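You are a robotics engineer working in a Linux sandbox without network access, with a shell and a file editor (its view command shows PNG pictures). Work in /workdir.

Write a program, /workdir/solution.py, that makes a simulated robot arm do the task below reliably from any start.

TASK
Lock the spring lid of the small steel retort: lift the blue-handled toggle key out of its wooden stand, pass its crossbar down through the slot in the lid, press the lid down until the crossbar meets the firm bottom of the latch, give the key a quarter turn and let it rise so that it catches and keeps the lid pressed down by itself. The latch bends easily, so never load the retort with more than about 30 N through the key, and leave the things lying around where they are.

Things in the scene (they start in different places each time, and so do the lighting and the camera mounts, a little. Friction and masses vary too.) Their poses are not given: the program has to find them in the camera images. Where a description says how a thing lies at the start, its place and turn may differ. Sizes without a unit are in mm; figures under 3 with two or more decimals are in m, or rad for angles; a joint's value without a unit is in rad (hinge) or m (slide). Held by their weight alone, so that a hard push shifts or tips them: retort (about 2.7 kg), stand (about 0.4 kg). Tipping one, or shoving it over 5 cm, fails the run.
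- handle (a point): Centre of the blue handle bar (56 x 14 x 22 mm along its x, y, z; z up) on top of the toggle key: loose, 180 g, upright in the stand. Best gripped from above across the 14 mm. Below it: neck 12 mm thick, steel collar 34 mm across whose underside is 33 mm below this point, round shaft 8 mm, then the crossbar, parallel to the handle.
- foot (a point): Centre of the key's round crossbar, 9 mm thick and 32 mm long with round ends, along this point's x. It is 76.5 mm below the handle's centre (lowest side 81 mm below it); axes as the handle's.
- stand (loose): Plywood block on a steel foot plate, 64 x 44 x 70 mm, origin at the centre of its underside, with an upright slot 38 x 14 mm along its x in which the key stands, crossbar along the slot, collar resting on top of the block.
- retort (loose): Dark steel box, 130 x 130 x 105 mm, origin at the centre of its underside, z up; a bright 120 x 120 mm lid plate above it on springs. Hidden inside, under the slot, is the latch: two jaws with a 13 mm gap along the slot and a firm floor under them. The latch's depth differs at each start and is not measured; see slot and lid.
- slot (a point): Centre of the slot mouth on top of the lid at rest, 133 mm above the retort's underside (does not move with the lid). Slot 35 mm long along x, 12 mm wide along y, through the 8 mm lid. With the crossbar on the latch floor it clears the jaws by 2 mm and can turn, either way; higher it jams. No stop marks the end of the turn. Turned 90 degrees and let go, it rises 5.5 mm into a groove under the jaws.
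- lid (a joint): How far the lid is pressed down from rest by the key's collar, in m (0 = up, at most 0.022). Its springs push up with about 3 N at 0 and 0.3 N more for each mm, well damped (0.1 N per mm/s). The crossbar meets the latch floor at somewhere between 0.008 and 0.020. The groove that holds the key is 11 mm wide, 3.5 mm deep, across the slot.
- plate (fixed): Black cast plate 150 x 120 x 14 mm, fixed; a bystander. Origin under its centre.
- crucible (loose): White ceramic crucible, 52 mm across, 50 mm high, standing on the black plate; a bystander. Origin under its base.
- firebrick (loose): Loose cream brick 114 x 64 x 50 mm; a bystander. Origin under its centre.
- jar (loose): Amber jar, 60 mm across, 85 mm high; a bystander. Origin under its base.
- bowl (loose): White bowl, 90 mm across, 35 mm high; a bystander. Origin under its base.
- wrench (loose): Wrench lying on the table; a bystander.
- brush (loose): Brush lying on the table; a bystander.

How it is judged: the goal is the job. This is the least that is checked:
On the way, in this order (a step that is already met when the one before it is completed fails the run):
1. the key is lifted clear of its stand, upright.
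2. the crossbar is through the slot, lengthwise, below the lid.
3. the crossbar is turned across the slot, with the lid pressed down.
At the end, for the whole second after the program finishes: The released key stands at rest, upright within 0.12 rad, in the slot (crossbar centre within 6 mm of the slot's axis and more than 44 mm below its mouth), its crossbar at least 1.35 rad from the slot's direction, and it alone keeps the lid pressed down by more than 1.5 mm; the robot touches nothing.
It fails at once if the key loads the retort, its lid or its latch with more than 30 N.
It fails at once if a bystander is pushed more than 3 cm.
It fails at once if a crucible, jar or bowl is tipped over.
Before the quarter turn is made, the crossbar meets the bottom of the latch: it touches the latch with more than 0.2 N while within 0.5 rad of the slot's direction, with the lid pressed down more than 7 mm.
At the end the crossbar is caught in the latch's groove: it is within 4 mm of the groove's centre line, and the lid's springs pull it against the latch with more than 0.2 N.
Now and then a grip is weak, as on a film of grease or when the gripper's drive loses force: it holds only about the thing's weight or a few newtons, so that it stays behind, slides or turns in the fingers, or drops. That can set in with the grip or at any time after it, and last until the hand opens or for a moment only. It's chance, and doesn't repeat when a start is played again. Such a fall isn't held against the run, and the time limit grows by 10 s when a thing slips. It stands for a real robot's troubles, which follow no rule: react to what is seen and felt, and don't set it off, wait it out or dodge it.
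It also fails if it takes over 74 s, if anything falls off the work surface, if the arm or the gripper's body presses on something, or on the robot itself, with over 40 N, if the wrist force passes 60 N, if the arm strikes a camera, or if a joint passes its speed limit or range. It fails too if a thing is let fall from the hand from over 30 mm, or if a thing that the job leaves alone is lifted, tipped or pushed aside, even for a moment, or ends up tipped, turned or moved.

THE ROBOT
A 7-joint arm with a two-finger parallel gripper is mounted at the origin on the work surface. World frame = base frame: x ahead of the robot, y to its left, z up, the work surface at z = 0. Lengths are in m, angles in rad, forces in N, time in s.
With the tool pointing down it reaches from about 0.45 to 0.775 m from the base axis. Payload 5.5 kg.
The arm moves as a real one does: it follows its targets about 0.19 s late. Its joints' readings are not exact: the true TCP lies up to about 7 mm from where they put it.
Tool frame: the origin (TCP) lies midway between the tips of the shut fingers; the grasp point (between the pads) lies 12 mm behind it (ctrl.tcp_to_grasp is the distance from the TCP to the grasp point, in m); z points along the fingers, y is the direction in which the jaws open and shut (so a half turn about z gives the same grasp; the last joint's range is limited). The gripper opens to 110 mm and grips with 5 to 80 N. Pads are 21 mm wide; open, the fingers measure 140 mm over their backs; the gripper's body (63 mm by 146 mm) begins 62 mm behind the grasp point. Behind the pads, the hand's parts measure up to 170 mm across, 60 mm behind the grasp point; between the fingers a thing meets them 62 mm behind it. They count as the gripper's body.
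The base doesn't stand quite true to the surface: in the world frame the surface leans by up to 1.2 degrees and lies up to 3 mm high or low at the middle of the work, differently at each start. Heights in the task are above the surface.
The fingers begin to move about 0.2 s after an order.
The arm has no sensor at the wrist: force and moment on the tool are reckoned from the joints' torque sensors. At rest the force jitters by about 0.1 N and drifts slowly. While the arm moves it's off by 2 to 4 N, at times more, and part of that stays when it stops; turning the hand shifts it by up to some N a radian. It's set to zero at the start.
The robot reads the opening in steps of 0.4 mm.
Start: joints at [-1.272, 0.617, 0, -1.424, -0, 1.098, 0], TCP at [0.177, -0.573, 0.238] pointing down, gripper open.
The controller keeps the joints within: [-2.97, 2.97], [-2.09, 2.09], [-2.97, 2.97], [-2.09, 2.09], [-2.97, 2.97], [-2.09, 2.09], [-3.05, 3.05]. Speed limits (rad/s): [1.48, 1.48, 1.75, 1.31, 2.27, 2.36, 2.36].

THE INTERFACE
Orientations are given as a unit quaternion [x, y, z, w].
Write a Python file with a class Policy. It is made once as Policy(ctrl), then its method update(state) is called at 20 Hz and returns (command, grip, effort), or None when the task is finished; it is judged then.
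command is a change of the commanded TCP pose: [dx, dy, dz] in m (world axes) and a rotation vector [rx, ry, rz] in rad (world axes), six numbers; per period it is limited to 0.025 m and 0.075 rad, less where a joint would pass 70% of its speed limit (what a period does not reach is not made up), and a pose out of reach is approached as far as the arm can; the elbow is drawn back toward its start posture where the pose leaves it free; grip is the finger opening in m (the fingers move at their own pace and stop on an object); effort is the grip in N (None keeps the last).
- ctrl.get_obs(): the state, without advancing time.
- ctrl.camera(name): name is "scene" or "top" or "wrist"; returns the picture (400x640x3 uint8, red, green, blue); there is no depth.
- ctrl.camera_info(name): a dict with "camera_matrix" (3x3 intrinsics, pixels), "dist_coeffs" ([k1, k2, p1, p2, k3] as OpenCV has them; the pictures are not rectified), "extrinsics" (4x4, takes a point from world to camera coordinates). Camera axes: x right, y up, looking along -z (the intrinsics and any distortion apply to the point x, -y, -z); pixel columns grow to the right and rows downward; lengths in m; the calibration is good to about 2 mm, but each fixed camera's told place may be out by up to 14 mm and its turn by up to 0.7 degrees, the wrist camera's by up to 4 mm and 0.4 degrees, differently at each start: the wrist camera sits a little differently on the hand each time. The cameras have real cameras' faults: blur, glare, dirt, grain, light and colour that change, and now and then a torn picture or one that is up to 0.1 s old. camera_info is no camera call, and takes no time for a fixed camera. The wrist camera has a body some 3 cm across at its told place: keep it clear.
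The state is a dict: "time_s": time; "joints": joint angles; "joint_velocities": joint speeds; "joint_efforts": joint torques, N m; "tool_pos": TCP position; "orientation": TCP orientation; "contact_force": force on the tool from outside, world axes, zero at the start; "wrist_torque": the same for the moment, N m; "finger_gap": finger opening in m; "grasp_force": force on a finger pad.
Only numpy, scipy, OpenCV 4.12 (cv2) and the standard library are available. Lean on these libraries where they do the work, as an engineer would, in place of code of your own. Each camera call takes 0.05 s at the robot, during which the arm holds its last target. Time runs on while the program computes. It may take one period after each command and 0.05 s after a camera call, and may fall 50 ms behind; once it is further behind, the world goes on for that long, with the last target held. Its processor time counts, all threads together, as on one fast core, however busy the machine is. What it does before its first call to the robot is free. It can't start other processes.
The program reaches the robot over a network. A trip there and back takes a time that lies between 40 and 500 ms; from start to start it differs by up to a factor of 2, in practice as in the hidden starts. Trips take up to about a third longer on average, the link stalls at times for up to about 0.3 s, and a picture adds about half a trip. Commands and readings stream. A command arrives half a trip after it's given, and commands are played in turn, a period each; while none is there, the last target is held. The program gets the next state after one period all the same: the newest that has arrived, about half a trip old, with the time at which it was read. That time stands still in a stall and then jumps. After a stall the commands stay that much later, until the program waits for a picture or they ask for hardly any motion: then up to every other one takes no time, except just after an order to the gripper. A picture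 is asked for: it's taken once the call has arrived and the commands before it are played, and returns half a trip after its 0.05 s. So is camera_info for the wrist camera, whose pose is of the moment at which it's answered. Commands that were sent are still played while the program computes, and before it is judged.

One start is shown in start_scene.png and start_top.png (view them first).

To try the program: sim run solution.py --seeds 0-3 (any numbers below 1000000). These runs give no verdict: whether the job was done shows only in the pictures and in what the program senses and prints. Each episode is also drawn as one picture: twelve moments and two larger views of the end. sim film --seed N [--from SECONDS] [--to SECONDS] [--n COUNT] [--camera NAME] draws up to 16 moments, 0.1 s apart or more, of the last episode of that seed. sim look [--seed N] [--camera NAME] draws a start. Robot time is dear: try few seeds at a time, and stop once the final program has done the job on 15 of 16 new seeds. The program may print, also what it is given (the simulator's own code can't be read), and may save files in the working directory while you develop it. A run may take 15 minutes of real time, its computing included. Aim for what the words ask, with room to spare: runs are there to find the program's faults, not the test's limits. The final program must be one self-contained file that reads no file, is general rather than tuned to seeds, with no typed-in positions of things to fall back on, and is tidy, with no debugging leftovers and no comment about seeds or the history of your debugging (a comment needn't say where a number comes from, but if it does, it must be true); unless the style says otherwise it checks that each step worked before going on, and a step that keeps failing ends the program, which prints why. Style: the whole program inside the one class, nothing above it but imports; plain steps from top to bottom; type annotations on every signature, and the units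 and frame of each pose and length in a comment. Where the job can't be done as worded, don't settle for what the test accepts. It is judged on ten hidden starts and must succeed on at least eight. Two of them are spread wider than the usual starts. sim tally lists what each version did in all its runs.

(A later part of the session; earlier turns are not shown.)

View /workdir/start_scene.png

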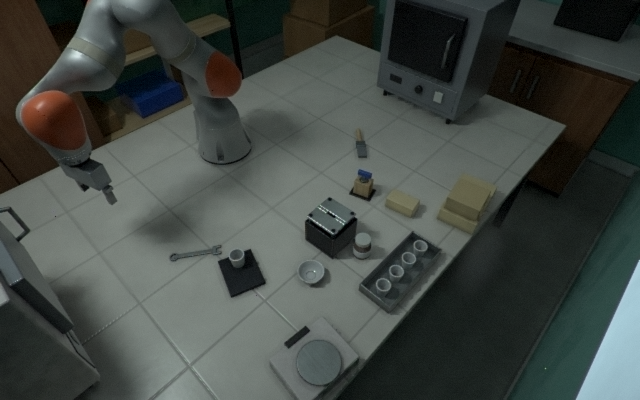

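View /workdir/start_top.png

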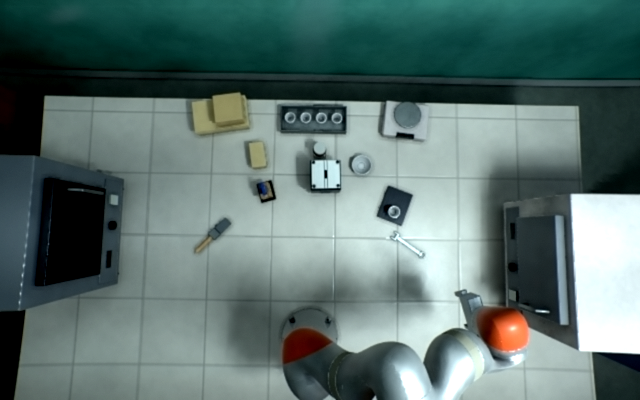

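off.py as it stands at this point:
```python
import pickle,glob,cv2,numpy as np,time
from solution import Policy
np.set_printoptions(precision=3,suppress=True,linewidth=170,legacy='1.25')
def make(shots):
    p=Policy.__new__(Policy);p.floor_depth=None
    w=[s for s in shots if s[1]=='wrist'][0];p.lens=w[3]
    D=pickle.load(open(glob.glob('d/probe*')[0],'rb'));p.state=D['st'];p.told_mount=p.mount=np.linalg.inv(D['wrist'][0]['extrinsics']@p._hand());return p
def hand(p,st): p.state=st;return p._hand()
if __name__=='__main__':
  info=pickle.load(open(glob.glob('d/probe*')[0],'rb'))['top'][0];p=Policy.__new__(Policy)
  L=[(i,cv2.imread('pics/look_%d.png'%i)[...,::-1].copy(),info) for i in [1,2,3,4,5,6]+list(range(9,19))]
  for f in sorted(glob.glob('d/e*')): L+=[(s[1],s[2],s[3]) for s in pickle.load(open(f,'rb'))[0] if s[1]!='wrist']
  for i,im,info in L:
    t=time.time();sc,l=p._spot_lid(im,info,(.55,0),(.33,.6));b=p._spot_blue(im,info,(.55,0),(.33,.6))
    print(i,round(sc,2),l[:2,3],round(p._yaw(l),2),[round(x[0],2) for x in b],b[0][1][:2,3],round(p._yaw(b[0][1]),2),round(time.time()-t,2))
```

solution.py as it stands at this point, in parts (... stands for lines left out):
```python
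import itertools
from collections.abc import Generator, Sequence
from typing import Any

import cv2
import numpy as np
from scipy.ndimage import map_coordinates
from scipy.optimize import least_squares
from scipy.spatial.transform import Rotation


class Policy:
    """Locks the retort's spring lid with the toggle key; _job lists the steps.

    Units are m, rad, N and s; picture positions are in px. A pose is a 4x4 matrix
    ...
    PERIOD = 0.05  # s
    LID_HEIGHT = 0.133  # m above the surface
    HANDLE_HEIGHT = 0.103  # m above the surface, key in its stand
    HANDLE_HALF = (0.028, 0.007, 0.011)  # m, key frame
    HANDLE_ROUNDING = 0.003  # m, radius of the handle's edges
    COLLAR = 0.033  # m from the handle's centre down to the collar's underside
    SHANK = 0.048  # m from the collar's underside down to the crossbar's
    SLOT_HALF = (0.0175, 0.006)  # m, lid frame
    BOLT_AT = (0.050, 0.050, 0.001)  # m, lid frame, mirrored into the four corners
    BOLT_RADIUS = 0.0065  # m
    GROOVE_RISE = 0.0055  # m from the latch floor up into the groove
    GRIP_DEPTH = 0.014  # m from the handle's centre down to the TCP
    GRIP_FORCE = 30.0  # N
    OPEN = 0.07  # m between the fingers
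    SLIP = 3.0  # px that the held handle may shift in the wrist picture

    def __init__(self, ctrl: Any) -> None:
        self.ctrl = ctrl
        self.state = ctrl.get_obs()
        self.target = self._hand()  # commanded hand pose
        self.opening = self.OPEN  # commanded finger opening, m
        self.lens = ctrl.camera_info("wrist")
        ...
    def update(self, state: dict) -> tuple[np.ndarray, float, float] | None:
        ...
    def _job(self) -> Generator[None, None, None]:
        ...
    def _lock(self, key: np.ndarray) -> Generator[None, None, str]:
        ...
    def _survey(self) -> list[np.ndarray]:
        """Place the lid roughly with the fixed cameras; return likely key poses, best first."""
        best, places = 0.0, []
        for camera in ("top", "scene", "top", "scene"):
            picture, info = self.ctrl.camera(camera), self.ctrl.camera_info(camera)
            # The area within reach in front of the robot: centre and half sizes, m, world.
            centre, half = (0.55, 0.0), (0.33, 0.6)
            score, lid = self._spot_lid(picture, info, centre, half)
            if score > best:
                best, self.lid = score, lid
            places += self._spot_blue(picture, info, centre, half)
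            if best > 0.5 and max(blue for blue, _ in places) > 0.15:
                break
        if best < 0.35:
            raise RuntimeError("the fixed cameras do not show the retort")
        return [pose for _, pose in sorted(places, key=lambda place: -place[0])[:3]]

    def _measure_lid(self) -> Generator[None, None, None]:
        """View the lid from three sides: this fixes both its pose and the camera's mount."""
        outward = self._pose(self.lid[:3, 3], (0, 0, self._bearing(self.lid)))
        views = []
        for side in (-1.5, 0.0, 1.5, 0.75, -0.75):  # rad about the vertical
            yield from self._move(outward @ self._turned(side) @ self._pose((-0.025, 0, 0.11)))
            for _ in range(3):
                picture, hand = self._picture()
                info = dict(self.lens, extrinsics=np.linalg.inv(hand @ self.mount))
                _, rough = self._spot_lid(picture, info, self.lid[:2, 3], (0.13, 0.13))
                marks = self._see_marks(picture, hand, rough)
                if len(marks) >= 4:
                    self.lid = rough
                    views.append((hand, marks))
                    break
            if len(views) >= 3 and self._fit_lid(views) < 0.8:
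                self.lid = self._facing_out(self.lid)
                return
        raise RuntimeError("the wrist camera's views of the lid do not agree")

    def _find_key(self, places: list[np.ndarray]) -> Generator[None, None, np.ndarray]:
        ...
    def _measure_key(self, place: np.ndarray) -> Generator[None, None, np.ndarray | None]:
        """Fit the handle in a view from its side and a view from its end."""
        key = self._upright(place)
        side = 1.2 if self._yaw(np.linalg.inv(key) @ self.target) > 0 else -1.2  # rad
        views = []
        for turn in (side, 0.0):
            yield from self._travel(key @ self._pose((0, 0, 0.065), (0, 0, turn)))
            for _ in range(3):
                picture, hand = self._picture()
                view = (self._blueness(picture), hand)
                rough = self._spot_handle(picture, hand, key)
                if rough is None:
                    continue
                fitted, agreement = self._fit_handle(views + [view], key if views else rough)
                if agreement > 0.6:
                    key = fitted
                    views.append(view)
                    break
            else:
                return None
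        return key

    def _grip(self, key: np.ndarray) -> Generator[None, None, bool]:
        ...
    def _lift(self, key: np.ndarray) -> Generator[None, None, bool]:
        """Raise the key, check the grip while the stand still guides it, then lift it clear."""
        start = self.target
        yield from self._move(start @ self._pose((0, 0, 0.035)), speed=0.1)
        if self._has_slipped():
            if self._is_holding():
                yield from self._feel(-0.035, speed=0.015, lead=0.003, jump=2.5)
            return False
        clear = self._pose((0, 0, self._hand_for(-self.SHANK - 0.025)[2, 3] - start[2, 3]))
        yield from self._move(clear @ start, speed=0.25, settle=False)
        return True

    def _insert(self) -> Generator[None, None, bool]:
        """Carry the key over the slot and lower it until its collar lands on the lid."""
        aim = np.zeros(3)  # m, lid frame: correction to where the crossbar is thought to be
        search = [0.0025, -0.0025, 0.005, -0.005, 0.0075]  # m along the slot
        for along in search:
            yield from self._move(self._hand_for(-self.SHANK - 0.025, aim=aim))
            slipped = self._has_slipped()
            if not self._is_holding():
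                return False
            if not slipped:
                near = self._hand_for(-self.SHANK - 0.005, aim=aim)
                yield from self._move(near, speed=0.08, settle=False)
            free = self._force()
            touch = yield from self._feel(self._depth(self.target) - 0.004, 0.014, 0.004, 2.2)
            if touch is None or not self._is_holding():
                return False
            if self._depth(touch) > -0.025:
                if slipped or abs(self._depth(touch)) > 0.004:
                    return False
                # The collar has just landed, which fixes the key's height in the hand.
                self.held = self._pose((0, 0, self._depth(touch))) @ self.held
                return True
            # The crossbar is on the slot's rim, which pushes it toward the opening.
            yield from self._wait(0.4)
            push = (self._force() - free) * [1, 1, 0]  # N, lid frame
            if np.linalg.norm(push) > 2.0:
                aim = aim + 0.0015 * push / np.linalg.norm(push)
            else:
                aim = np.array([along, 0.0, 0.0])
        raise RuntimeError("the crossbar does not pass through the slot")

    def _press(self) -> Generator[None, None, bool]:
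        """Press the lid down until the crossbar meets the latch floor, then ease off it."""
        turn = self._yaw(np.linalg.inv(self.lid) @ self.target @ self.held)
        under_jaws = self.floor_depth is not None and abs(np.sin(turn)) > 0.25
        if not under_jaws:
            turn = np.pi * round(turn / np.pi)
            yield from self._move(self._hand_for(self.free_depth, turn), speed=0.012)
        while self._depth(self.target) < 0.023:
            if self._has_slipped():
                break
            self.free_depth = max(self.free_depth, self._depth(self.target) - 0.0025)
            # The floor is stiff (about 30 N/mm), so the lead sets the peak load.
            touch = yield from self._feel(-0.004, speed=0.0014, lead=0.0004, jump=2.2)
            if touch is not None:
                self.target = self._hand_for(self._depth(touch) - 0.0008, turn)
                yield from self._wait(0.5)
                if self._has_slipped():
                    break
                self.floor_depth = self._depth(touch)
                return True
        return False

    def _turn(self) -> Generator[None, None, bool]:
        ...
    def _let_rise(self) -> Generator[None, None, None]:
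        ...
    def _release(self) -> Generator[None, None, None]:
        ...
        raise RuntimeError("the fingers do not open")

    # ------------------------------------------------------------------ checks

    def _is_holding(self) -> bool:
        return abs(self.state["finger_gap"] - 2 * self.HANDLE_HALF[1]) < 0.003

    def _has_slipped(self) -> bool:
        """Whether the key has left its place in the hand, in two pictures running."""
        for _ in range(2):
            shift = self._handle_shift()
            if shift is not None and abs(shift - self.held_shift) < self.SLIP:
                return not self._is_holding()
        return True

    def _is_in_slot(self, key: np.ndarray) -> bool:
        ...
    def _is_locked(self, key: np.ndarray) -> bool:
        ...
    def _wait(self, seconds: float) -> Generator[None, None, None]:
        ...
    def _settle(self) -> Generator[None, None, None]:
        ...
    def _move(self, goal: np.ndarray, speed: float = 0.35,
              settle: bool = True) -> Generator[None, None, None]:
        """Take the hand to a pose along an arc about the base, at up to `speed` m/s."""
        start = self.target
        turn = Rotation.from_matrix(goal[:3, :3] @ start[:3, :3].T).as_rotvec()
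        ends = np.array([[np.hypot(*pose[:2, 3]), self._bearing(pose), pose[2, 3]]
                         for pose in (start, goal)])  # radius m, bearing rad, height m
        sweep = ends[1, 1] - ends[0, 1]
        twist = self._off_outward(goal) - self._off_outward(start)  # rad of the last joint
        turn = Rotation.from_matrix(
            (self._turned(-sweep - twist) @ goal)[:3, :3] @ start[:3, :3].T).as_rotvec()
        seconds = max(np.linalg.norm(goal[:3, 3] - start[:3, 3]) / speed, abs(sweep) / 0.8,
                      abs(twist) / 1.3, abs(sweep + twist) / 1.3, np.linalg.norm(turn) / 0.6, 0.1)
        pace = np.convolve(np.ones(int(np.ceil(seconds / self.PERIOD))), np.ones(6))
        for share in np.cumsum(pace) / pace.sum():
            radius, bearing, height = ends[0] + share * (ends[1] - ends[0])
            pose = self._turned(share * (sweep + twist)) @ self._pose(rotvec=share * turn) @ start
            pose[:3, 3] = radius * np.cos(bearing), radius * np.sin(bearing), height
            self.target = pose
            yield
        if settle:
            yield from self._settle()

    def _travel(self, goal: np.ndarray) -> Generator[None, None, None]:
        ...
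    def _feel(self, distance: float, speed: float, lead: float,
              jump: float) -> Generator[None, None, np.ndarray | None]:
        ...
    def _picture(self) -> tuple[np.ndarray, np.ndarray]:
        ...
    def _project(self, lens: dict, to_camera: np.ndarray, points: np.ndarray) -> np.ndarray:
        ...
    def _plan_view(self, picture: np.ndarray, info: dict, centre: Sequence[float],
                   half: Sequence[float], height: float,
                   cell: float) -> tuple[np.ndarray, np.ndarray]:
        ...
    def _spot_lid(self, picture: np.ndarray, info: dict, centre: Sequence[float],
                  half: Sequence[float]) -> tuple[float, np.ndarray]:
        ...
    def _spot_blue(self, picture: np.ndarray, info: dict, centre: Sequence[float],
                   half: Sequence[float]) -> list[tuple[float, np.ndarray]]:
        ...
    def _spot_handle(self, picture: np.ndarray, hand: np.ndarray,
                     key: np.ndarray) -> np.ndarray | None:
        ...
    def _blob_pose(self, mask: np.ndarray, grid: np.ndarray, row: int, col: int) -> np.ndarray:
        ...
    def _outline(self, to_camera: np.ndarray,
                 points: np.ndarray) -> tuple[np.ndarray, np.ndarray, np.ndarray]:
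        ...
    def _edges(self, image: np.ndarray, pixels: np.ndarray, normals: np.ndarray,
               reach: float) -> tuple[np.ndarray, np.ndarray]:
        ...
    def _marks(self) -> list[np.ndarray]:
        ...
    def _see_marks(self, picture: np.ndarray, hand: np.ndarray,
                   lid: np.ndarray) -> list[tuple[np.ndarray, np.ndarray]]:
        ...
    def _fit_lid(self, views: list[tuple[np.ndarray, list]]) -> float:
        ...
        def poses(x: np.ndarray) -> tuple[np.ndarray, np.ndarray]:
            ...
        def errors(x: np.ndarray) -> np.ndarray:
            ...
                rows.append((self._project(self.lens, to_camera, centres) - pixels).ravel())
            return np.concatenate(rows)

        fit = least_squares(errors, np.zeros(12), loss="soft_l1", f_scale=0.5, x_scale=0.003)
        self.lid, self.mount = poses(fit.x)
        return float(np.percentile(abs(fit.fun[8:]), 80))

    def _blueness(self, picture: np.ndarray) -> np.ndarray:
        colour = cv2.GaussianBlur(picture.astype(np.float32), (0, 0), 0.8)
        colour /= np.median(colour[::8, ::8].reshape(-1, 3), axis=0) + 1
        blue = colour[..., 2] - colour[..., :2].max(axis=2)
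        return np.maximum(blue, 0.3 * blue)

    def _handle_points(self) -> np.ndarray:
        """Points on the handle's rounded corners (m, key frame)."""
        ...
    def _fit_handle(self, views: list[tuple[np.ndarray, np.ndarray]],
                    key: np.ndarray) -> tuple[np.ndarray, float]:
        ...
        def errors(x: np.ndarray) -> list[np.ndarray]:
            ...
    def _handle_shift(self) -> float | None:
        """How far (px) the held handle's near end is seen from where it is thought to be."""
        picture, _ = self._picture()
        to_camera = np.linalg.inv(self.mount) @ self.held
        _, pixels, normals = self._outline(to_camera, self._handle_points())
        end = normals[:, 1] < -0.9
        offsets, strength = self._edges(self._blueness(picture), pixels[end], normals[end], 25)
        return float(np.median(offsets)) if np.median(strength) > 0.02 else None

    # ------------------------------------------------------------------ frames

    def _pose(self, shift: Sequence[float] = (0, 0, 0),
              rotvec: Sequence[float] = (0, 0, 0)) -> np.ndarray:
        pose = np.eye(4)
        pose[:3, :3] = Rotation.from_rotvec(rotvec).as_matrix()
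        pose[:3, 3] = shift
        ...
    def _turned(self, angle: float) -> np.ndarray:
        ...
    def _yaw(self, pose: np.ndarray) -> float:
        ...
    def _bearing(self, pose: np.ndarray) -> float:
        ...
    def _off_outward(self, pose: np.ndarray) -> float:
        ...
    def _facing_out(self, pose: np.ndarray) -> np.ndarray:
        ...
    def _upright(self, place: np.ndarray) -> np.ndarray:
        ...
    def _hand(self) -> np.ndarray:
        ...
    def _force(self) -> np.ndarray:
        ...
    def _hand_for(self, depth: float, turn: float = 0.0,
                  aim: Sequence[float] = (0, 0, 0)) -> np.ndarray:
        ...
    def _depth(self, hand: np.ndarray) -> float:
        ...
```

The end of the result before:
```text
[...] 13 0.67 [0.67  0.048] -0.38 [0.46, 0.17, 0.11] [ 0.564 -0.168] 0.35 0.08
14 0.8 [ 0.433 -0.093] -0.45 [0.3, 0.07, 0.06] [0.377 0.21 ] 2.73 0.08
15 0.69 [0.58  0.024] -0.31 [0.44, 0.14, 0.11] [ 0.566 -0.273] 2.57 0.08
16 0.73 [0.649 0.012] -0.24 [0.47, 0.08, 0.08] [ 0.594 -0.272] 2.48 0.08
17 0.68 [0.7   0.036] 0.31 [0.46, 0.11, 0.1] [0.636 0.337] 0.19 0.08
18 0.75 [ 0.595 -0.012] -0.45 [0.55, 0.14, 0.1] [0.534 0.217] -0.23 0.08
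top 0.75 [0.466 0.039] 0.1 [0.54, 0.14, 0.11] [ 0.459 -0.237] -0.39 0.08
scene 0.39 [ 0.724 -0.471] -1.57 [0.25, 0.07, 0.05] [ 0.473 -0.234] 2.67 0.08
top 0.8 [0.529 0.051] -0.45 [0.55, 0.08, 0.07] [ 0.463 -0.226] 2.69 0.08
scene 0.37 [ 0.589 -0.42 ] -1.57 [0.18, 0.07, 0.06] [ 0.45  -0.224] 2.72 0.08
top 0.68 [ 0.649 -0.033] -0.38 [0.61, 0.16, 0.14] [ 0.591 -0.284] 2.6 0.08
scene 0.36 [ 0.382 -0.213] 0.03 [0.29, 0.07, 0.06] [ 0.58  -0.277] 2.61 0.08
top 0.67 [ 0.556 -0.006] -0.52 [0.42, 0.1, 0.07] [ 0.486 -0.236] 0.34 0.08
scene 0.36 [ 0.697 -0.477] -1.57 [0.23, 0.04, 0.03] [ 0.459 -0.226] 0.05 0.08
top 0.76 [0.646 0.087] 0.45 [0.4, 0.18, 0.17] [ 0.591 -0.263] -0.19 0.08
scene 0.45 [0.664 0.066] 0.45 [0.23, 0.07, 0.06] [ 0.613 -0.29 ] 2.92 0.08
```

```bash
cd /workdir; cat > a.py <<'E'
from off import *
for f in sorted(glob.glob('d/e*')):
    sh=pickle.load(open(f,'rb'))[0];p=make(sh);t=sh[0]
    _,p.lid=p._spot_lid(t[2],t[3],(.55,0),(.33,.6));place=p._spot_blue(t[2],t[3],(.55,0),(.33,.6))[0][1];views=[];t0=time.time()
    for tag,n,im,i,st in sh:
        if tag in('lid','lid0','lid1','lid3'):
            h=hand(p,st);sc,rough=p._spot_lid(im,dict(p.lens,extrinsics=np.linalg.inv(h@p.mount)),p.lid[:2,3],(.13,.13));m=p._see_marks(im,h,rough);p.lid=rough
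            print(' ',round(sc,2),rough[:2,3],len(m),end='');views.append((h,m))
    e=p._fit_lid(views);print('\n',round(e,2),p.lid[:3,3]*1e3,p.lid[:2,2],(p.mount-p.told_mount)[:3,3]*1e3,time.time()-t0)
    key=p._upright(place);views=[];ks=[s for s in sh if s[0]=='key'] or [sh[4],sh[3]];t0=time.time()
    for tag,n,im,i,st in ks:
        h=hand(p,st);r=p._spot_handle(im,h,key);views.append((p._blueness(im),h));key,a=p._fit_handle(views,key if len(views)>1 else r);print('  key',r[:3,3]*1e3,key[:3,3]*1e3,round(p._yaw(key),3),round(a,2),time.time()-t0)
    for tag,n,im,i,st in sh:
        if tag=='open': p.held=np.linalg.inv(hand(p,st))@key;print('held',p.held[:3,3]*1e3)
        if tag in('open','held','bottom','turned','risen','released'):
            p._picture=lambda:(im,None);print(tag,round(p._handle_shift() or 99,2),end='; ')
    print()
E
python3 a.py
```

```text
  0.57 [0.462 0.053] 4  0.62 [0.464 0.055] 3  0.67 [0.463 0.057] 5
 0.56 [463.132  55.489 128.075] [-0.011  0.001] [-0.682 -0.156  0.001] 0.15169143676757812
  key [ 458.731 -218.621   98.336] [ 459.101 -218.264   97.23 ] -0.394 0.93 0.030799388885498047
  key [ 458.585 -219.172   98.335] [ 458.733 -218.736   95.617] -0.385 0.97 0.06327319145202637
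held [-0.061  0.086 12.068]
open 0.48; held 0.33; held 0.79; held 1.42; held 1.87; bottom 0.13; turned 1.2; risen 1.33; released -0.95; 
  0.65 [0.537 0.05 ] 4  0.7 [0.536 0.052] 5  0.64 [0.535 0.054] 5
 0.33 [536.042  52.391 131.648] [0.016 0.   ] [-1.689  0.508  0.023] 0.1508321762084961
  key [ 472.444 -226.025  102.732] [ 469.68  -231.537  102.827] -0.375 0.45 0.04444718360900879
  key [ 472.262 -224.454  102.734] [ 472.103 -225.142  103.843] -0.369 0.78 0.08752870559692383
held [-0.16   0.069 12.442]
open 1.75; held 2.19; held 4.2; held 4.66; held 6.24; bottom 5.35; turned 6.68; risen 7.15; released 5.16; 
  0.47 [ 0.633 -0.031] 3  0.61 [ 0.635 -0.032] 4  0.63 [ 0.634 -0.027] 3
 0.36 [635.053 -31.462 130.119] [-0.001 -0.013] [ 2.699  0.39  -0.111] 0.1528613567352295
  key [ 579.36  -281.348   96.86 ] [ 578.396 -281.003   95.295] -0.522 0.91 0.030920743942260742
  key [ 576.797 -280.181   96.871] [ 578.758 -280.473   96.786] -0.521 0.92 0.0635218620300293

  0.53 [ 0.543 -0.004] 3  0.64 [ 0.545 -0.005] 3  0.6 [0.544 0.   ] 2
 0.56 [544.288  -2.681 134.751] [-0.003 -0.011] [ 1.885  0.56  -0.04 ] 0.14159584045410156
  key [ 479.193 -233.478  102.029] [ 479.196 -232.771  101.669] 0.297 0.99 0.02896904945373535
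  key [ 477.072 -233.52   102.023] [ 479.113 -232.407  102.58 ] 0.295 0.89 0.06148576736450195

  0.58 [0.654 0.077] 3  0.55 [0.653 0.073] 3  0.6 [0.658 0.075] 3
 0.51 [655.077  72.766 129.067] [ 0.023 -0.008] [ 1.691 -2.473 -0.03 ] 0.1526317596435547
  key [ 599.473 -280.618   97.393] [ 600.007 -281.663   97.275] -0.105 0.96 0.029967308044433594
  key [ 597.892 -280.305   97.433] [ 600.669 -279.541  101.703] -0.091 0.91 0.06317424774169922
```

```bash
cd /workdir; cat > a.py <<'E'
from off import *
rows=[]
for f in sorted(glob.glob('d/e2*')):
    sh=pickle.load(open(f,'rb'))[0];p=make(sh);row=[]
    for tag,n,im,i,st in sh:
        if tag in('key','held','bottom','turned'):
            c=im[190:385,300:410].astype(np.float32);b=p._blueness(im)[190:385,300:410];g=cv2.GaussianBlur(c,(0,0),1)+6;q=np.log(g[...,2]/g[...,:2].max(2))
            row.append(np.vstack([cv2.resize(x,None,fx=2.2,fy=2.2,interpolation=cv2.INTER_CUBIC)[:k] for x,k in [((255*(c/c.max())**.6).astype(np.uint8)[...,::-1],999),(cv2.cvtColor(np.clip(60+190*b/b.max(),0,255).astype(np.uint8),8),250),(cv2.cvtColor(np.clip(80+100*q,0,255).astype(np.uint8),8),250)]]))
    rows.append(np.hstack(row))
cv2.imwrite('m.png',np.vstack(rows))
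E
python3 a.py
```

View /workdir/m.png

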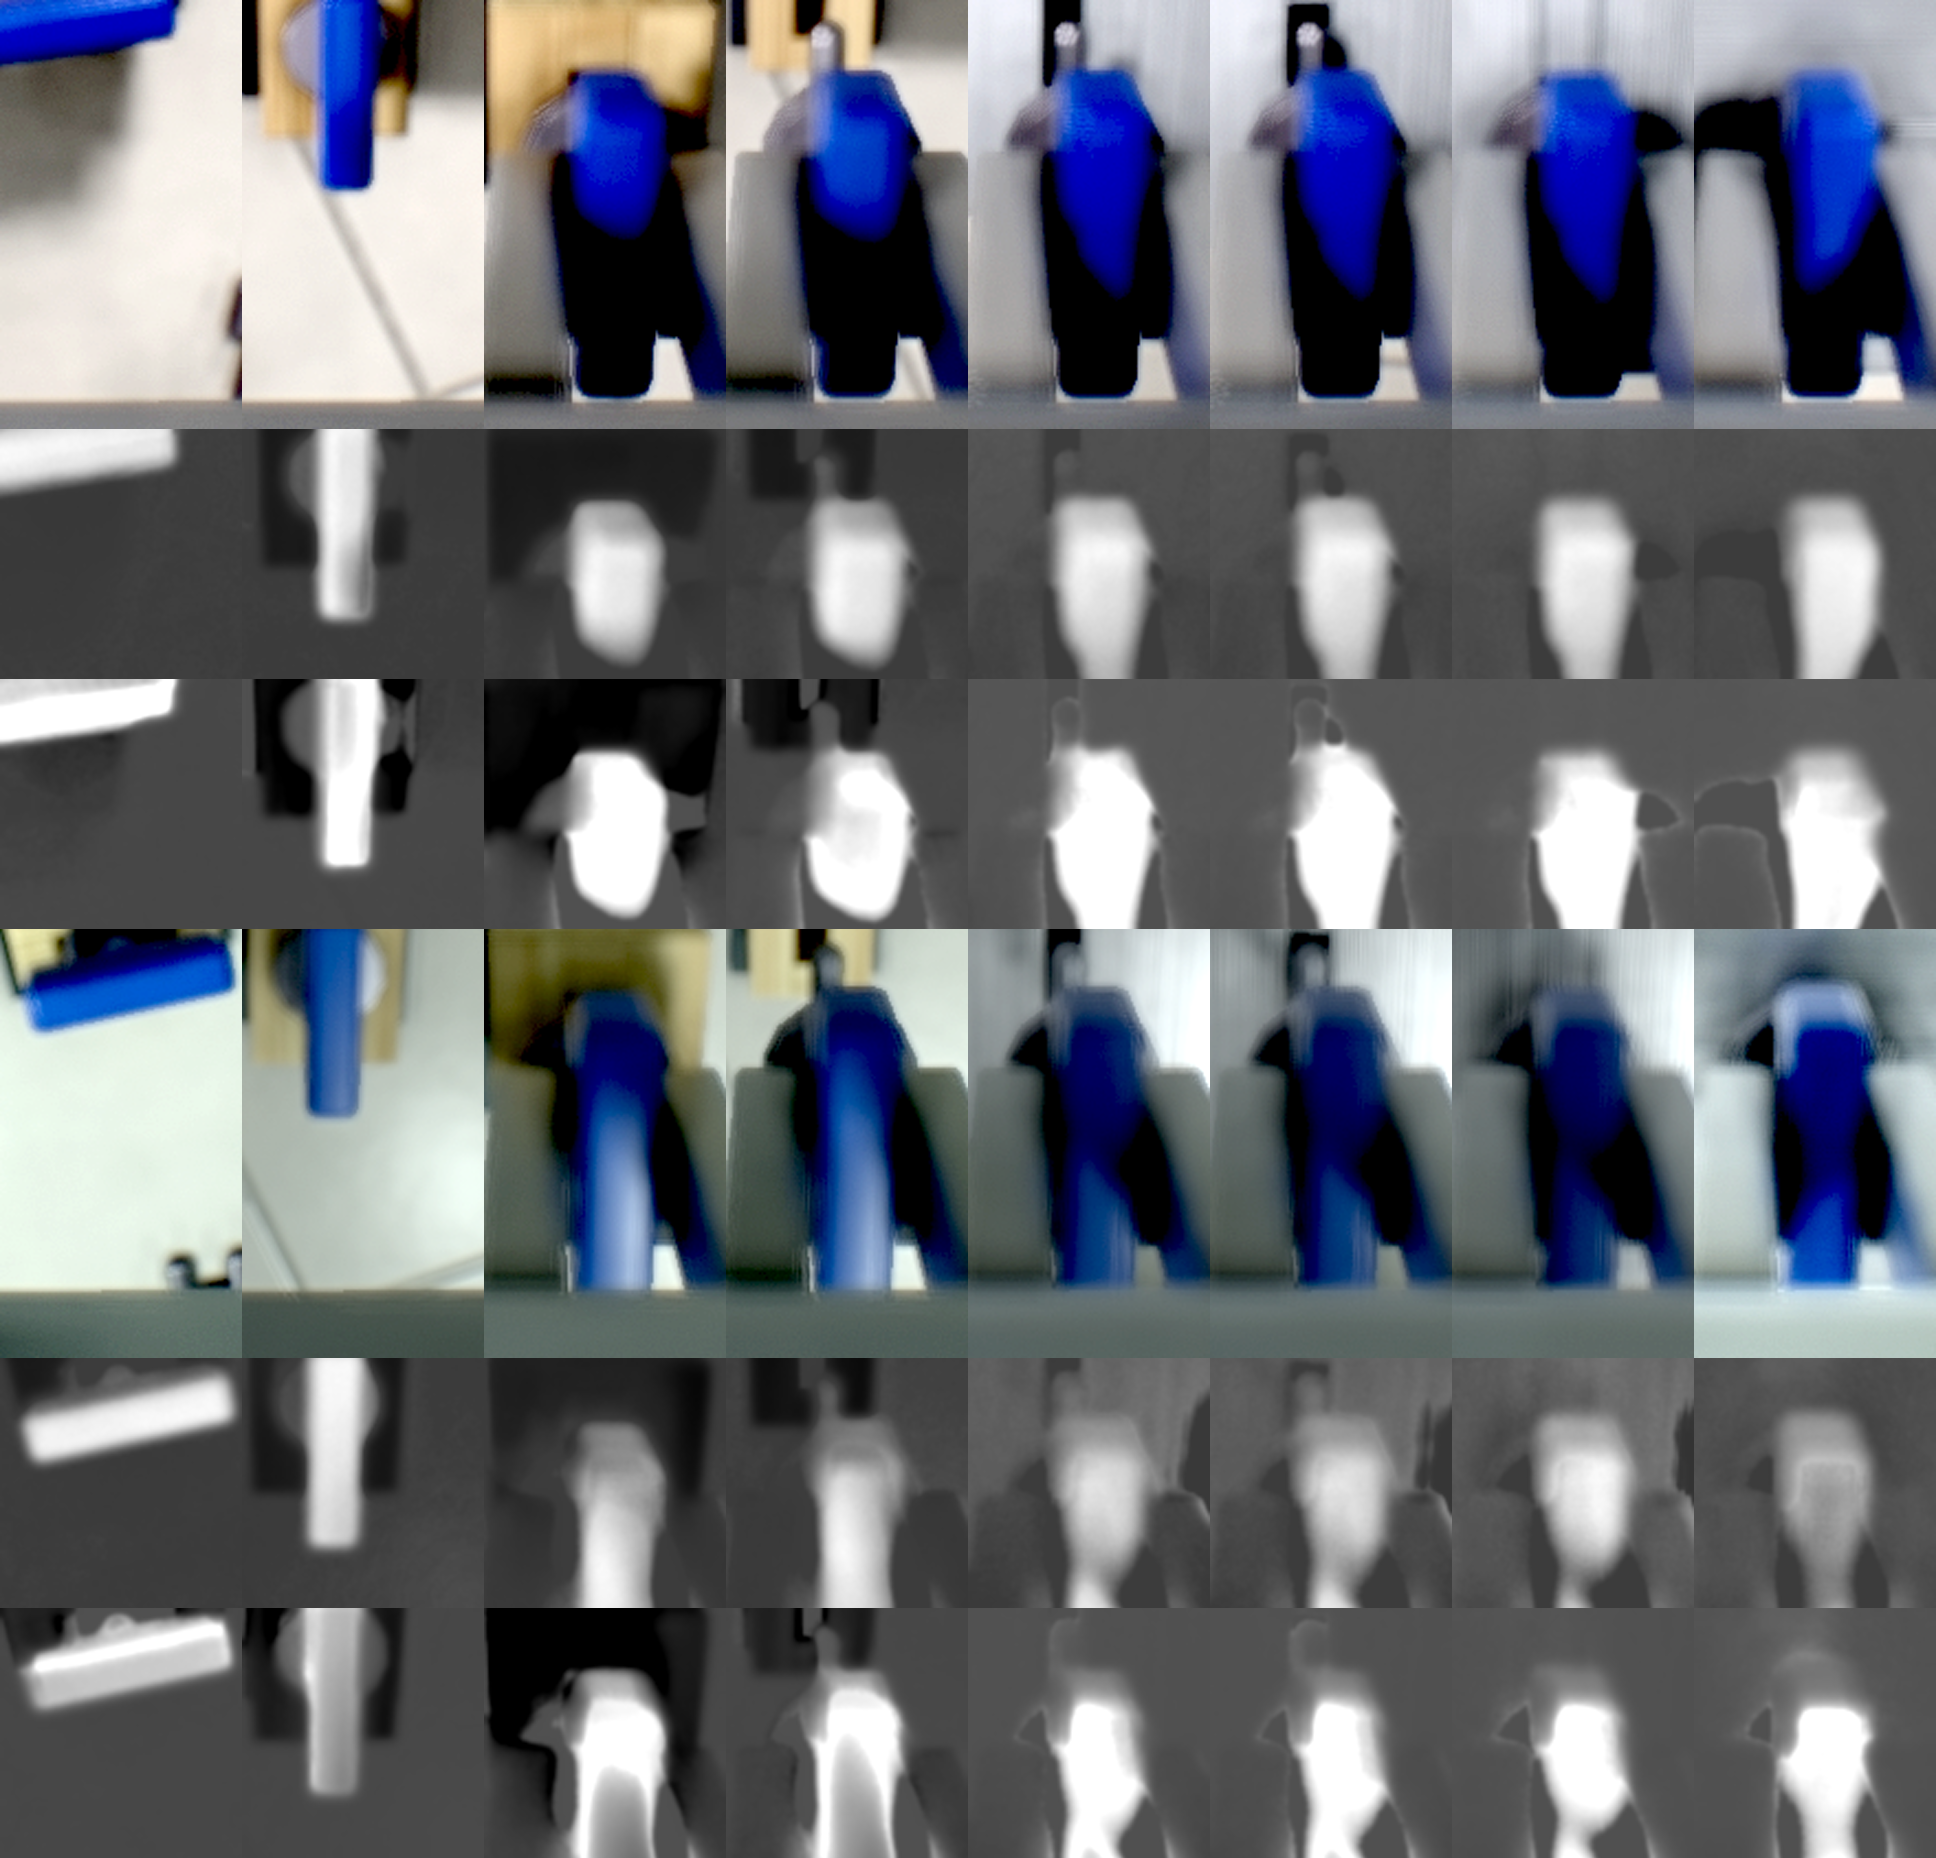

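```bash
cd /workdir; cat > a.py <<'E'
from off import *
f=sorted(glob.glob('d/e2*'))[1];sh=pickle.load(open(f,'rb'))[0];p=make(sh)
tag,n,im,i,st=[s for s in sh if s[0]=='key'][0];h=hand(p,st)
key=p._pose((.472,-.2251,.1038),(0,0,-.369));b=p._blueness(im)
s,px,n=p._outline(np.linalg.inv(h@p.mount)@key,p._handle_points())
for r in(14,8,4):
  o,g=p._edges(b,px,n,r);print(o[::3].round(1),g[::3].round(2))
cv2.imwrite('m.png',np.hstack([im[...,::-1],cv2.cvtColor(np.clip(60+190*b/b.max(),0,255).astype(np.uint8),8)]))
E
python3 a.py
```

View /workdir/m.png

```text
[ -1.3  -3.   -3.   -2.7  -2.6  -2.7  -2.6  -2.5  -2.5  -2.5  -2.5  -2.4  -2.3  -2.4  -2.3  -2.5  -3.3  -1.8  -1.7  -1.3  -1.6  -3.6  -8.5  -8.5  -8.9  -9.1  -8.9  -9.
  -9.   -9.   -9.1  -9.2  -9.   -8.8  -8.6  -8.5 -11.    0.1   0.    0.1  -0.4] [0.14 0.17 0.18 0.18 0.18 0.18 0.18 0.18 0.18 0.18 0.18 0.18 0.18 0.18 0.17 0.17 0.16 0.16 0.16 0.15 0.11 0.08 0.13 0.13 0.13 0.14 0.13 0.14 0.14 0.14 0.13 0.13 0.13
 0.13 0.14 0.13 0.08 0.09 0.15 0.16 0.14]
[-1.3 -3.  -3.  -2.7 -2.6 -2.7 -2.6 -2.5 -2.5 -2.5 -2.5 -2.4 -2.3 -2.4 -2.3 -2.5 -3.3 -1.8 -1.7 -1.3 -1.6 -3.6 -6.7 -6.7 -6.8 -6.7 -6.7 -6.8 -6.9 -6.8 -6.6 -6.7 -6.7
 -6.6 -6.7 -6.7 -2.   0.1  0.   0.1 -0.4] [0.14 0.17 0.18 0.18 0.18 0.18 0.18 0.18 0.18 0.18 0.18 0.18 0.18 0.18 0.17 0.17 0.16 0.16 0.16 0.15 0.11 0.08 0.   0.   0.   0.   0.   0.   0.   0.   0.   0.   0.
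 0.   0.   0.   0.06 0.09 0.15 0.16 0.14]
[-1.3 -2.3 -2.3 -2.2 -2.1 -2.2 -2.2 -2.  -2.1 -2.1 -2.1 -2.  -1.9 -2.1 -2.  -2.1 -2.4 -1.6 -1.6 -1.3 -1.5 -2.8 -2.5 -2.1 -1.7 -2.4 -0.8  1.   2.8  2.8  0.1 -0.2 -1.5
 -1.7 -1.8 -2.  -1.7  0.1  0.   0.1 -0.4] [0.14 0.17 0.18 0.18 0.18 0.18 0.18 0.18 0.18 0.18 0.18 0.18 0.18 0.18 0.17 0.17 0.   0.16 0.16 0.15 0.11 0.   0.08 0.07 0.05 0.   0.04 0.04 0.   0.   0.06 0.06 0.05
 0.05 0.06 0.06 0.06 0.09 0.15 0.16 0.14]
```

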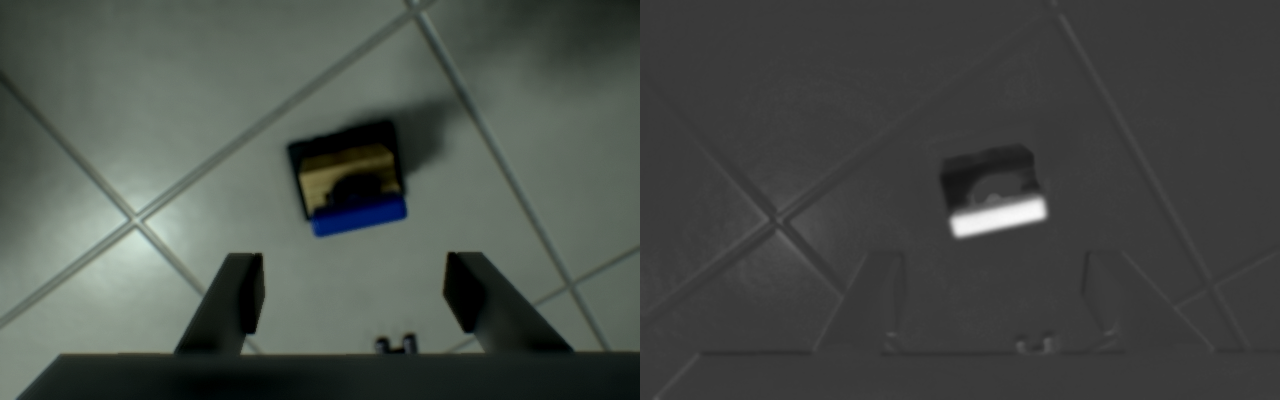

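```bash
cd /workdir; cat > a.py <<'E'
from off import *
def mk(k,pw):
    def f(picture):
        c=cv2.GaussianBlur(picture.astype(np.float32),(0,0),.8);c/=np.median(c[::8,::8].reshape(-1,3),axis=0)+1
        b=(c[...,2]-c[...,:2].max(2))/(c.max(2)+k)**pw;return np.maximum(b,.3*b)
    return f
for f in sorted(glob.glob('d/e*')):
    sh=pickle.load(open(f,'rb'))[0];p=make(sh);t=sh[0]
    _,p.lid=p._spot_lid(t[2],t[3],(.55,0),(.33,.6));place=p._spot_blue(t[2],t[3],(.55,0),(.33,.6))[0][1];views=[];t0=time.time()
    for tag,n,im,i,st in sh:
        if tag in('lid','lid0','lid1','lid3'):
            h=hand(p,st);sc,rough=p._spot_lid(im,dict(p.lens,extrinsics=np.linalg.inv(h@p.mount)),p.lid[:2,3],(.13,.13));m=p._see_marks(im,h,rough);p.lid=rough;views.append((h,m))
    e=p._fit_lid(views);print()
    for k,pw in[(0,0),(.05,.5),(.3,1),(.1,1),(.05,.75)]:
      p._blueness=mk(k,pw);print(k,pw,end=' ')
      key=p._upright(place);views=[];ks=[s for s in sh if s[0]=='key'] or [sh[4],sh[3]];t0=time.time()
      for tag,n,im,i,st in ks:
        h=hand(p,st);r=p._spot_handle(im,h,key);views.append((p._blueness(im),h));key,a=p._fit_handle(views,key if len(views)>1 else r);print((key[:3,3]*1e3).round(1),round(p._yaw(key),3),round(a,2),end=' ')
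      for tag,n,im,i,st in sh:
        if tag=='open': p.held=np.linalg.inv(hand(p,st))@key
        if tag in('open','held','bottom','turned','risen','released'):
            p._picture=lambda:(im,None);print(round(p._handle_shift() or 99,1),end=' ')
      print()
E
python3 a.py
```

```text

0 0 [ 459.1 -218.3   97.2] -0.394 0.93 [ 458.7 -218.7   95.6] -0.385 0.97 0.5 0.3 0.8 1.4 1.9 0.1 1.2 1.3 -0.9 
0.05 0.5 [ 458.9 -219.    97.4] -0.38 0.76 [ 458.8 -219.    97.2] -0.389 0.75 1.6 1.5 1.7 2.6 3.8 1.9 2.6 2.5 0.1 
0.3 1 [ 459.  -218.9   97.9] -0.382 0.72 [ 458.9 -219.    97.5] -0.39 0.73 1.8 1.7 1.8 2.9 3.9 2.0 2.8 2.7 0.6 
0.1 1 [ 459.1 -218.9   98.1] -0.383 0.65 [ 458.9 -219.    97.7] -0.389 0.65 1.9 1.8 1.9 3.1 4.7 2.2 2.9 2.9 0.8 
0.05 0.75 [ 459.1 -219.    98.1] -0.383 0.68 [ 458.9 -219.    97.7] -0.389 0.68 1.9 1.8 1.9 3.0 4.6 2.2 2.9 2.8 0.8 

0 0 [ 469.7 -231.5  102.8] -0.375 0.45 [ 472.1 -225.1  103.8] -0.369 0.78 1.7 2.2 4.2 4.7 6.2 5.4 6.7 7.2 5.2 
0.05 0.5 [ 472.2 -225.3  103.3] -0.372 0.77 [ 472.2 -225.   103.6] -0.362 0.74 1.5 2.4 3.7 3.7 3.8 -11.4 -12.9 -13.1 -15.5 
0.3 1 [ 472.3 -225.2  103.6] -0.371 0.79 [ 472.3 -225.   103.7] -0.362 0.73 1.5 2.3 3.6 3.6 2.9 -11.8 -13.3 -13.2 -15.8 
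0.1 1 [ 472.3 -225.2  103. ] -0.373 0.74 [ 472.3 -224.9  103.5] -0.36 0.74 1.4 2.5 3.4 2.9 2.7 -11.9 -13.6 -13.5 -16.0 
0.05 0.75 [ 472.2 -225.2  103.1] -0.373 0.74 [ 472.2 -225.   103.4] -0.362 0.75 1.4 2.4 3.5 3.1 2.8 -12.4 -13.4 -13.4 -15.9 

0 0 [ 578.4 -281.    95.3] -0.522 0.91 [ 578.8 -280.5   96.8] -0.521 0.92 
0.05 0.5 [ 578.2 -281.4   94.3] -0.527 0.84 [ 578.9 -280.6   96.7] -0.523 0.78 
0.3 1 [ 578.2 -281.5   94.3] -0.531 0.83 [ 579.  -280.7   96.7] -0.523 0.75 
0.1 1 [ 578.3 -281.5   94.5] -0.534 0.82 [ 579.  -280.7   96.6] -0.525 0.73 
0.05 0.75 [ 578.2 -281.5   94.1] -0.531 0.82 [ 579.  -280.7   96.6] -0.525 0.73 

0 0 [ 479.2 -232.8  101.7] 0.297 0.99 [ 479.1 -232.4  102.6] 0.295 0.89 
0.05 0.5 [ 479.3 -232.8  101.6] 0.293 0.97 [ 479.2 -232.4  102.5] 0.292 0.86 
0.3 1 [ 479.3 -232.9  101.5] 0.291 0.95 [ 479.3 -232.4  102.5] 0.29 0.83 
0.1 1 [ 479.4 -232.9  101.5] 0.29 0.94 [ 479.3 -232.4  102.5] 0.289 0.83 
0.05 0.75 [ 479.3 -232.9  101.5] 0.291 0.96 [ 479.3 -232.4  102.5] 0.29 0.83 

0 0 [ 600.  -281.7   97.3] -0.105 0.96 [ 600.7 -279.5  101.7] -0.091 0.91 
0.05 0.5 [ 600.7 -281.    97.6] -0.101 0.9 [ 600.8 -279.7  100.9] -0.096 0.84 
0.3 1 [ 600.7 -280.9   97.5] -0.097 0.89 [ 600.8 -279.7  100.5] -0.096 0.82 
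0.1 1 [ 600.8 -280.8   97.6] -0.093 0.84 [ 600.8 -279.8  100.2] -0.097 0.74 
0.05 0.75 [ 600.7 -280.9   97.5] -0.095 0.85 [ 600.8 -279.8  100.4] -0.098 0.78
```

```bash
cd /workdir; python3 - <<'E'
s=open('solution.py').read()
def rep(a,b):
    global s
    assert s.count(a)==1,a
    s=s.replace(a,b)
rep('''        blue = colour[..., 2] - colour[..., :2].max(axis=2)
''','''        blue = (colour[..., 2] - colour[..., :2].max(axis=2)) / (colour.max(axis=2) + 0.05) ** 0.35
''')
rep('''    def _blueness(self, picture: np.ndarray) -> np.ndarray:
''','''    def _blueness(self, picture: np.ndarray) -> np.ndarray:
        """How much bluer than the bench each pixel is, with shade partly evened out."""
''')
a=s.index("        _, pixels, normals = self._outline(to_camera, self._handle_points())\n        end");b=s.index("    # ------------------------------------------------------------------ frames")
s=s[:a]+'''        _, pixels, normals = self._outline(to_camera, self._handle_points())
        end = pixels[normals[:, 1] < -0.95]
        shifts = np.arange(-25, 15, 0.25)  # px up the picture
        rows, cols = np.broadcast_arrays(end[:, 1:] - shifts, end[:, :1])
        profile = np.median(map_coordinates(self._blueness(picture), [rows, cols], order=1), axis=0)
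        fall = -gaussian_filter1d(profile, 4, order=1)
        # The end face can be paler than the top face, so take the outermost clear edge.
        peaks, _ = find_peaks(fall, height=max(0.3 * fall.max(), 0.002), prominence=0.15 * fall.max())
        return float(shifts[peaks[-1]]) if len(peaks) else None

'''+s[b:]
rep("from scipy.ndimage import map_coordinates\nfrom scipy.optimize import least_squares\n","from scipy.ndimage import gaussian_filter1d, map_coordinates\nfrom scipy.optimize import least_squares\nfrom scipy.signal import find_peaks\n")
a=s.index("        best, places = 0.0, []");b=s.index("    def _measure_lid")
s=s[:a]+'''        centre, half = (0.55, 0.0), (0.33, 0.6)  # m, world: the area within the arm's reach
        top = self.ctrl.camera_info("top")
        best = 0.0
        for _ in range(4):
            picture = self.ctrl.camera("top")
            score, lid = self._spot_lid(picture, top, centre, half)
            if score > best:
                best, self.lid = score, lid
                spots = self._spot_blue(picture, top, centre, half)
            if best > 0.55:
                break
        if best < 0.35:
            raise RuntimeError("the top camera does not show the retort")
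        # A spot that the scene camera sees in the same place is the more likely.
        spots += self._spot_blue(self.ctrl.camera("scene"), self.ctrl.camera_info("scene"),
                                 centre, half)
        votes = [sum(blue for blue, other in spots if np.linalg.norm((other - pose)[:2, 3]) < 0.05)
                 for _, pose in spots]
        return [spots[i][1] for i in np.argsort(np.negative(votes), kind="stable")[:4]]

'''+s[b:]
rep('''"""Fit the handle in a view from its side and a view from its end."""''','''"""Fit the handle in a view from straight above and a slanting view along it."""''')
rep('''        for turn in (side, 0.0):
            yield from self._travel(key @ self._pose((0, 0, 0.065), (0, 0, turn)))
''','''        for turn, back in ((side, 0.05), (0.0, 0.0)):  # rad, m
            yield from self._travel(key @ self._turned(turn) @ self._pose((-back, 0, 0.065)))
''')
rep("agreement > 0.6","agreement > 0.5")
rep("side = 1.2 if self._yaw(np.linalg.inv(key) @ self.target) > 0 else -1.2  # rad","side = 1.4 if self._yaw(np.linalg.inv(key) @ self.target) > 0 else -1.4  # rad")
rep('''    SLIP = 3.0  # px that the held handle may shift in the wrist picture
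''','')
rep('''    def _has_slipped(self) -> bool:
        """Whether the key has left its place in the hand, in two pictures running."""''','''    def _has_slipped(self, limit: float) -> bool:
        """Whether two pictures running show the held handle over `limit` px out of place."""''')
rep("< self.SLIP:","< limit:")
s=s.replace("        if self._has_slipped():\n            if self._is_h","        if self._has_slipped(5.0):\n            if self._is_h").replace("slipped = self._has_slipped()","slipped = self._has_slipped(5.0)").replace("self._has_slipped()","self._has_slipped(4.0)")
rep("-self.SHANK - 0.005","-self.SHANK - 0.008")
rep("abs(self._depth(touch)) > 0.004","abs(self._depth(touch)) > 0.005")
rep("self._depth(self.target) - 0.004, 0.014","self._depth(self.target) - 0.005, 0.014")
rep('''                self.held = self._pose((0, 0, self._depth(touch))) @ self.held
''','''                self.held = self._pose((0, 0, self._depth(touch))) @ self.held
                self.held_shift = self._handle_shift() or 0.0
''')
rep('''        turn = Rotation.from_matrix(goal[:3, :3] @ start[:3, :3].T).as_rotvec()
        ends''','''        ends''')
open('solution.py','w').write(s)
E
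cat > wrap.py <<'E'

import pickle,time as _t
Base=Policy
class Policy(Base):
    def __init__(s,ctrl):
        np.set_printoptions(precision=2,suppress=True,linewidth=200,legacy='1.25')
        s.shots=[];s.log=[];s.tag='';s.out=[];cam=ctrl.camera
        class C:
            def camera(_,n):
                im=cam(n);s.shots.append((s.tag,n,im,s.lens if n=='wrist' else ctrl.camera_info(n),ctrl.get_obs()));return im
            get_obs=staticmethod(ctrl.get_obs);camera_info=staticmethod(ctrl.camera_info)
        super().__init__(C())
    def update(s,st):
        s.log.append((st,s.target.copy(),s.tag));r=super().update(st)
        if r is None:
            n='d/r_%d.pkl'%(_t.time()*10);pickle.dump((s.shots,s.log),open(n,'wb'));print(n,' '.join(s.out))
        return r
    def _handle_shift(s):
        r=super()._handle_shift();s.out.append('sh=%s'%(r if r is None else round(r,1)));return r
    def _fit_lid(s,v):
        r=super()._fit_lid(v);s.out.append('%s e=%.2f lid=%s n=%s m=%s'%([len(m) for _,m in v],r,s.lid[:3,3]*1e3,s.lid[:2,2]*1e3,(s.mount-s.told_mount)[:3,3]*1e3));return r
    def _fit_handle(s,v,k):
        r=super()._fit_handle(v,k);q=np.linalg.inv(s.lid)@r[0];s.out.append('key=%s/%.3f a=%.2f'%(q[:3,3]*1e3,s._yaw(q),r[1]));return r
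    def _feel(s,*a,**k):
        r=yield from super()._feel(*a,**k);s.out.append('feel=%s'%(None if r is None else round(s._depth(r)*1e3,1)));return r
def _w(n):
    def f(s,*a):
        s.tag=n[1:];s.out.append('\n %s@%.1f'%(s.tag,s.state['time_s']));return (yield from getattr(Base,n)(s,*a))
    setattr(Policy,n,f)
for n in '_measure_lid _measure_key _grip _lift _insert _press _turn _let_rise _release'.split(): _w(n)
E
cat solution.py wrap.py > dev.py; sim run dev.py --seeds 4-6
```

```text
seed 4: ran (46.47 s, 0.5 s of it while the program computed)
  peaks (forces smoothed over 0.04 s; joint_speed as a share of its limit): {'wrist_N': 11.71, 'joint_speed': 0.52}
  printed:
    The lid is locked.
    d/r_17992230354.pkl 
     measure_lid@0.1 [5, 5, 5] e=0.32 lid=[536.    52.38 131.3 ] n=[16.29 -5.26] m=[-1.72 -0.93  0.03] 
     measure_key@8.3 key=[  49.22 -280.4   -25.44]/0.031 a=0.82 key=[  49.33 -280.77  -27.68]/0.043 a=0.80 
     grip@13.7 sh=1.5 
     lift@15.9 sh=0.2 
     insert@17.8 sh=-0.8 feel=-0.1 sh=1.5 
     press@25.0 sh=2.2 feel=None sh=1.8 feel=13.1 sh=2.2 
     turn@32.4 
     let_rise@35.6 feel=None 
     release@39.3 
     measure_key@39.9 key=[ 0.92  1.   24.81]/1.599 a=0.62 key=[ 0.01  0.97 25.32]/1.559 a=0.59
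seed 5: ran (15.27 s, 0.65 s of it while the program computed)
  peaks (forces smoothed over 0.04 s; joint_speed as a share of its limit): {'wrist_N': 4.33, 'joint_speed': 0.52}
  printed:
    Giving up: the wrist camera's views of the lid do not agree
    d/r_17992230187.pkl 
     measure_lid@0.1
seed 6: ran (66.61 s, 0.37 s of it while the program computed)
  peaks (forces smoothed over 0.04 s; joint_speed as a share of its limit): {'wrist_N': 35.69, 'joint_speed': 0.52}
  printed:
    33.9 s: the key jammed in the turn; letting go to look again
    50.4 s: the key jammed in the turn; letting go to look again
    Giving up: the arm does not reach its target
    d/r_17992230462.pkl 
     measure_lid@0.1 [5, 5, 4] e=0.34 lid=[539.58 -56.07 137.06] n=[12.13 -8.72] m=[-0.32 -0.3   0.  ] 
     measure_key@8.1 key=[-59.34 297.34 -29.8 ]/-0.067 a=0.96 key=[-59.26 296.69 -32.9 ]/-0.068 a=0.88 
     grip@13.7 sh=2.0 
     lift@16.2 sh=2.0 
     insert@18.3 sh=1.2 feel=1.4 sh=3.2 
     press@26.0 sh=1.5 feel=9.5 sh=2.8 
     turn@30.5 
     release@33.9 
     measure_key@34.4 key=[ 0.9   0.02 34.05]/0.013 a=0.66 key=[ 1.02 -0.29 34.07]/-0.009 a=0.67 
     grip@39.7 sh=3.2 
     press@42.0 sh=0.8 feel=8.4 sh=1.2 
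     turn@46.5 
     release@50.4 
     measure_key@51.0 key=[ 0.22  0.16 34.02]/-0.000 a=0.97 key=[ 0.5  -0.37 37.49]/-0.004 a=0.71 
     grip@56.3 sh=5.2 
     press@58.4
seed 4 drawn, picture: /workdir/pics/film_9_4.png
seed 5 drawn, picture: /workdir/pics/film_9_5.png
seed 6 drawn, picture: /workdir/pics/film_9_6.png
3 run
```

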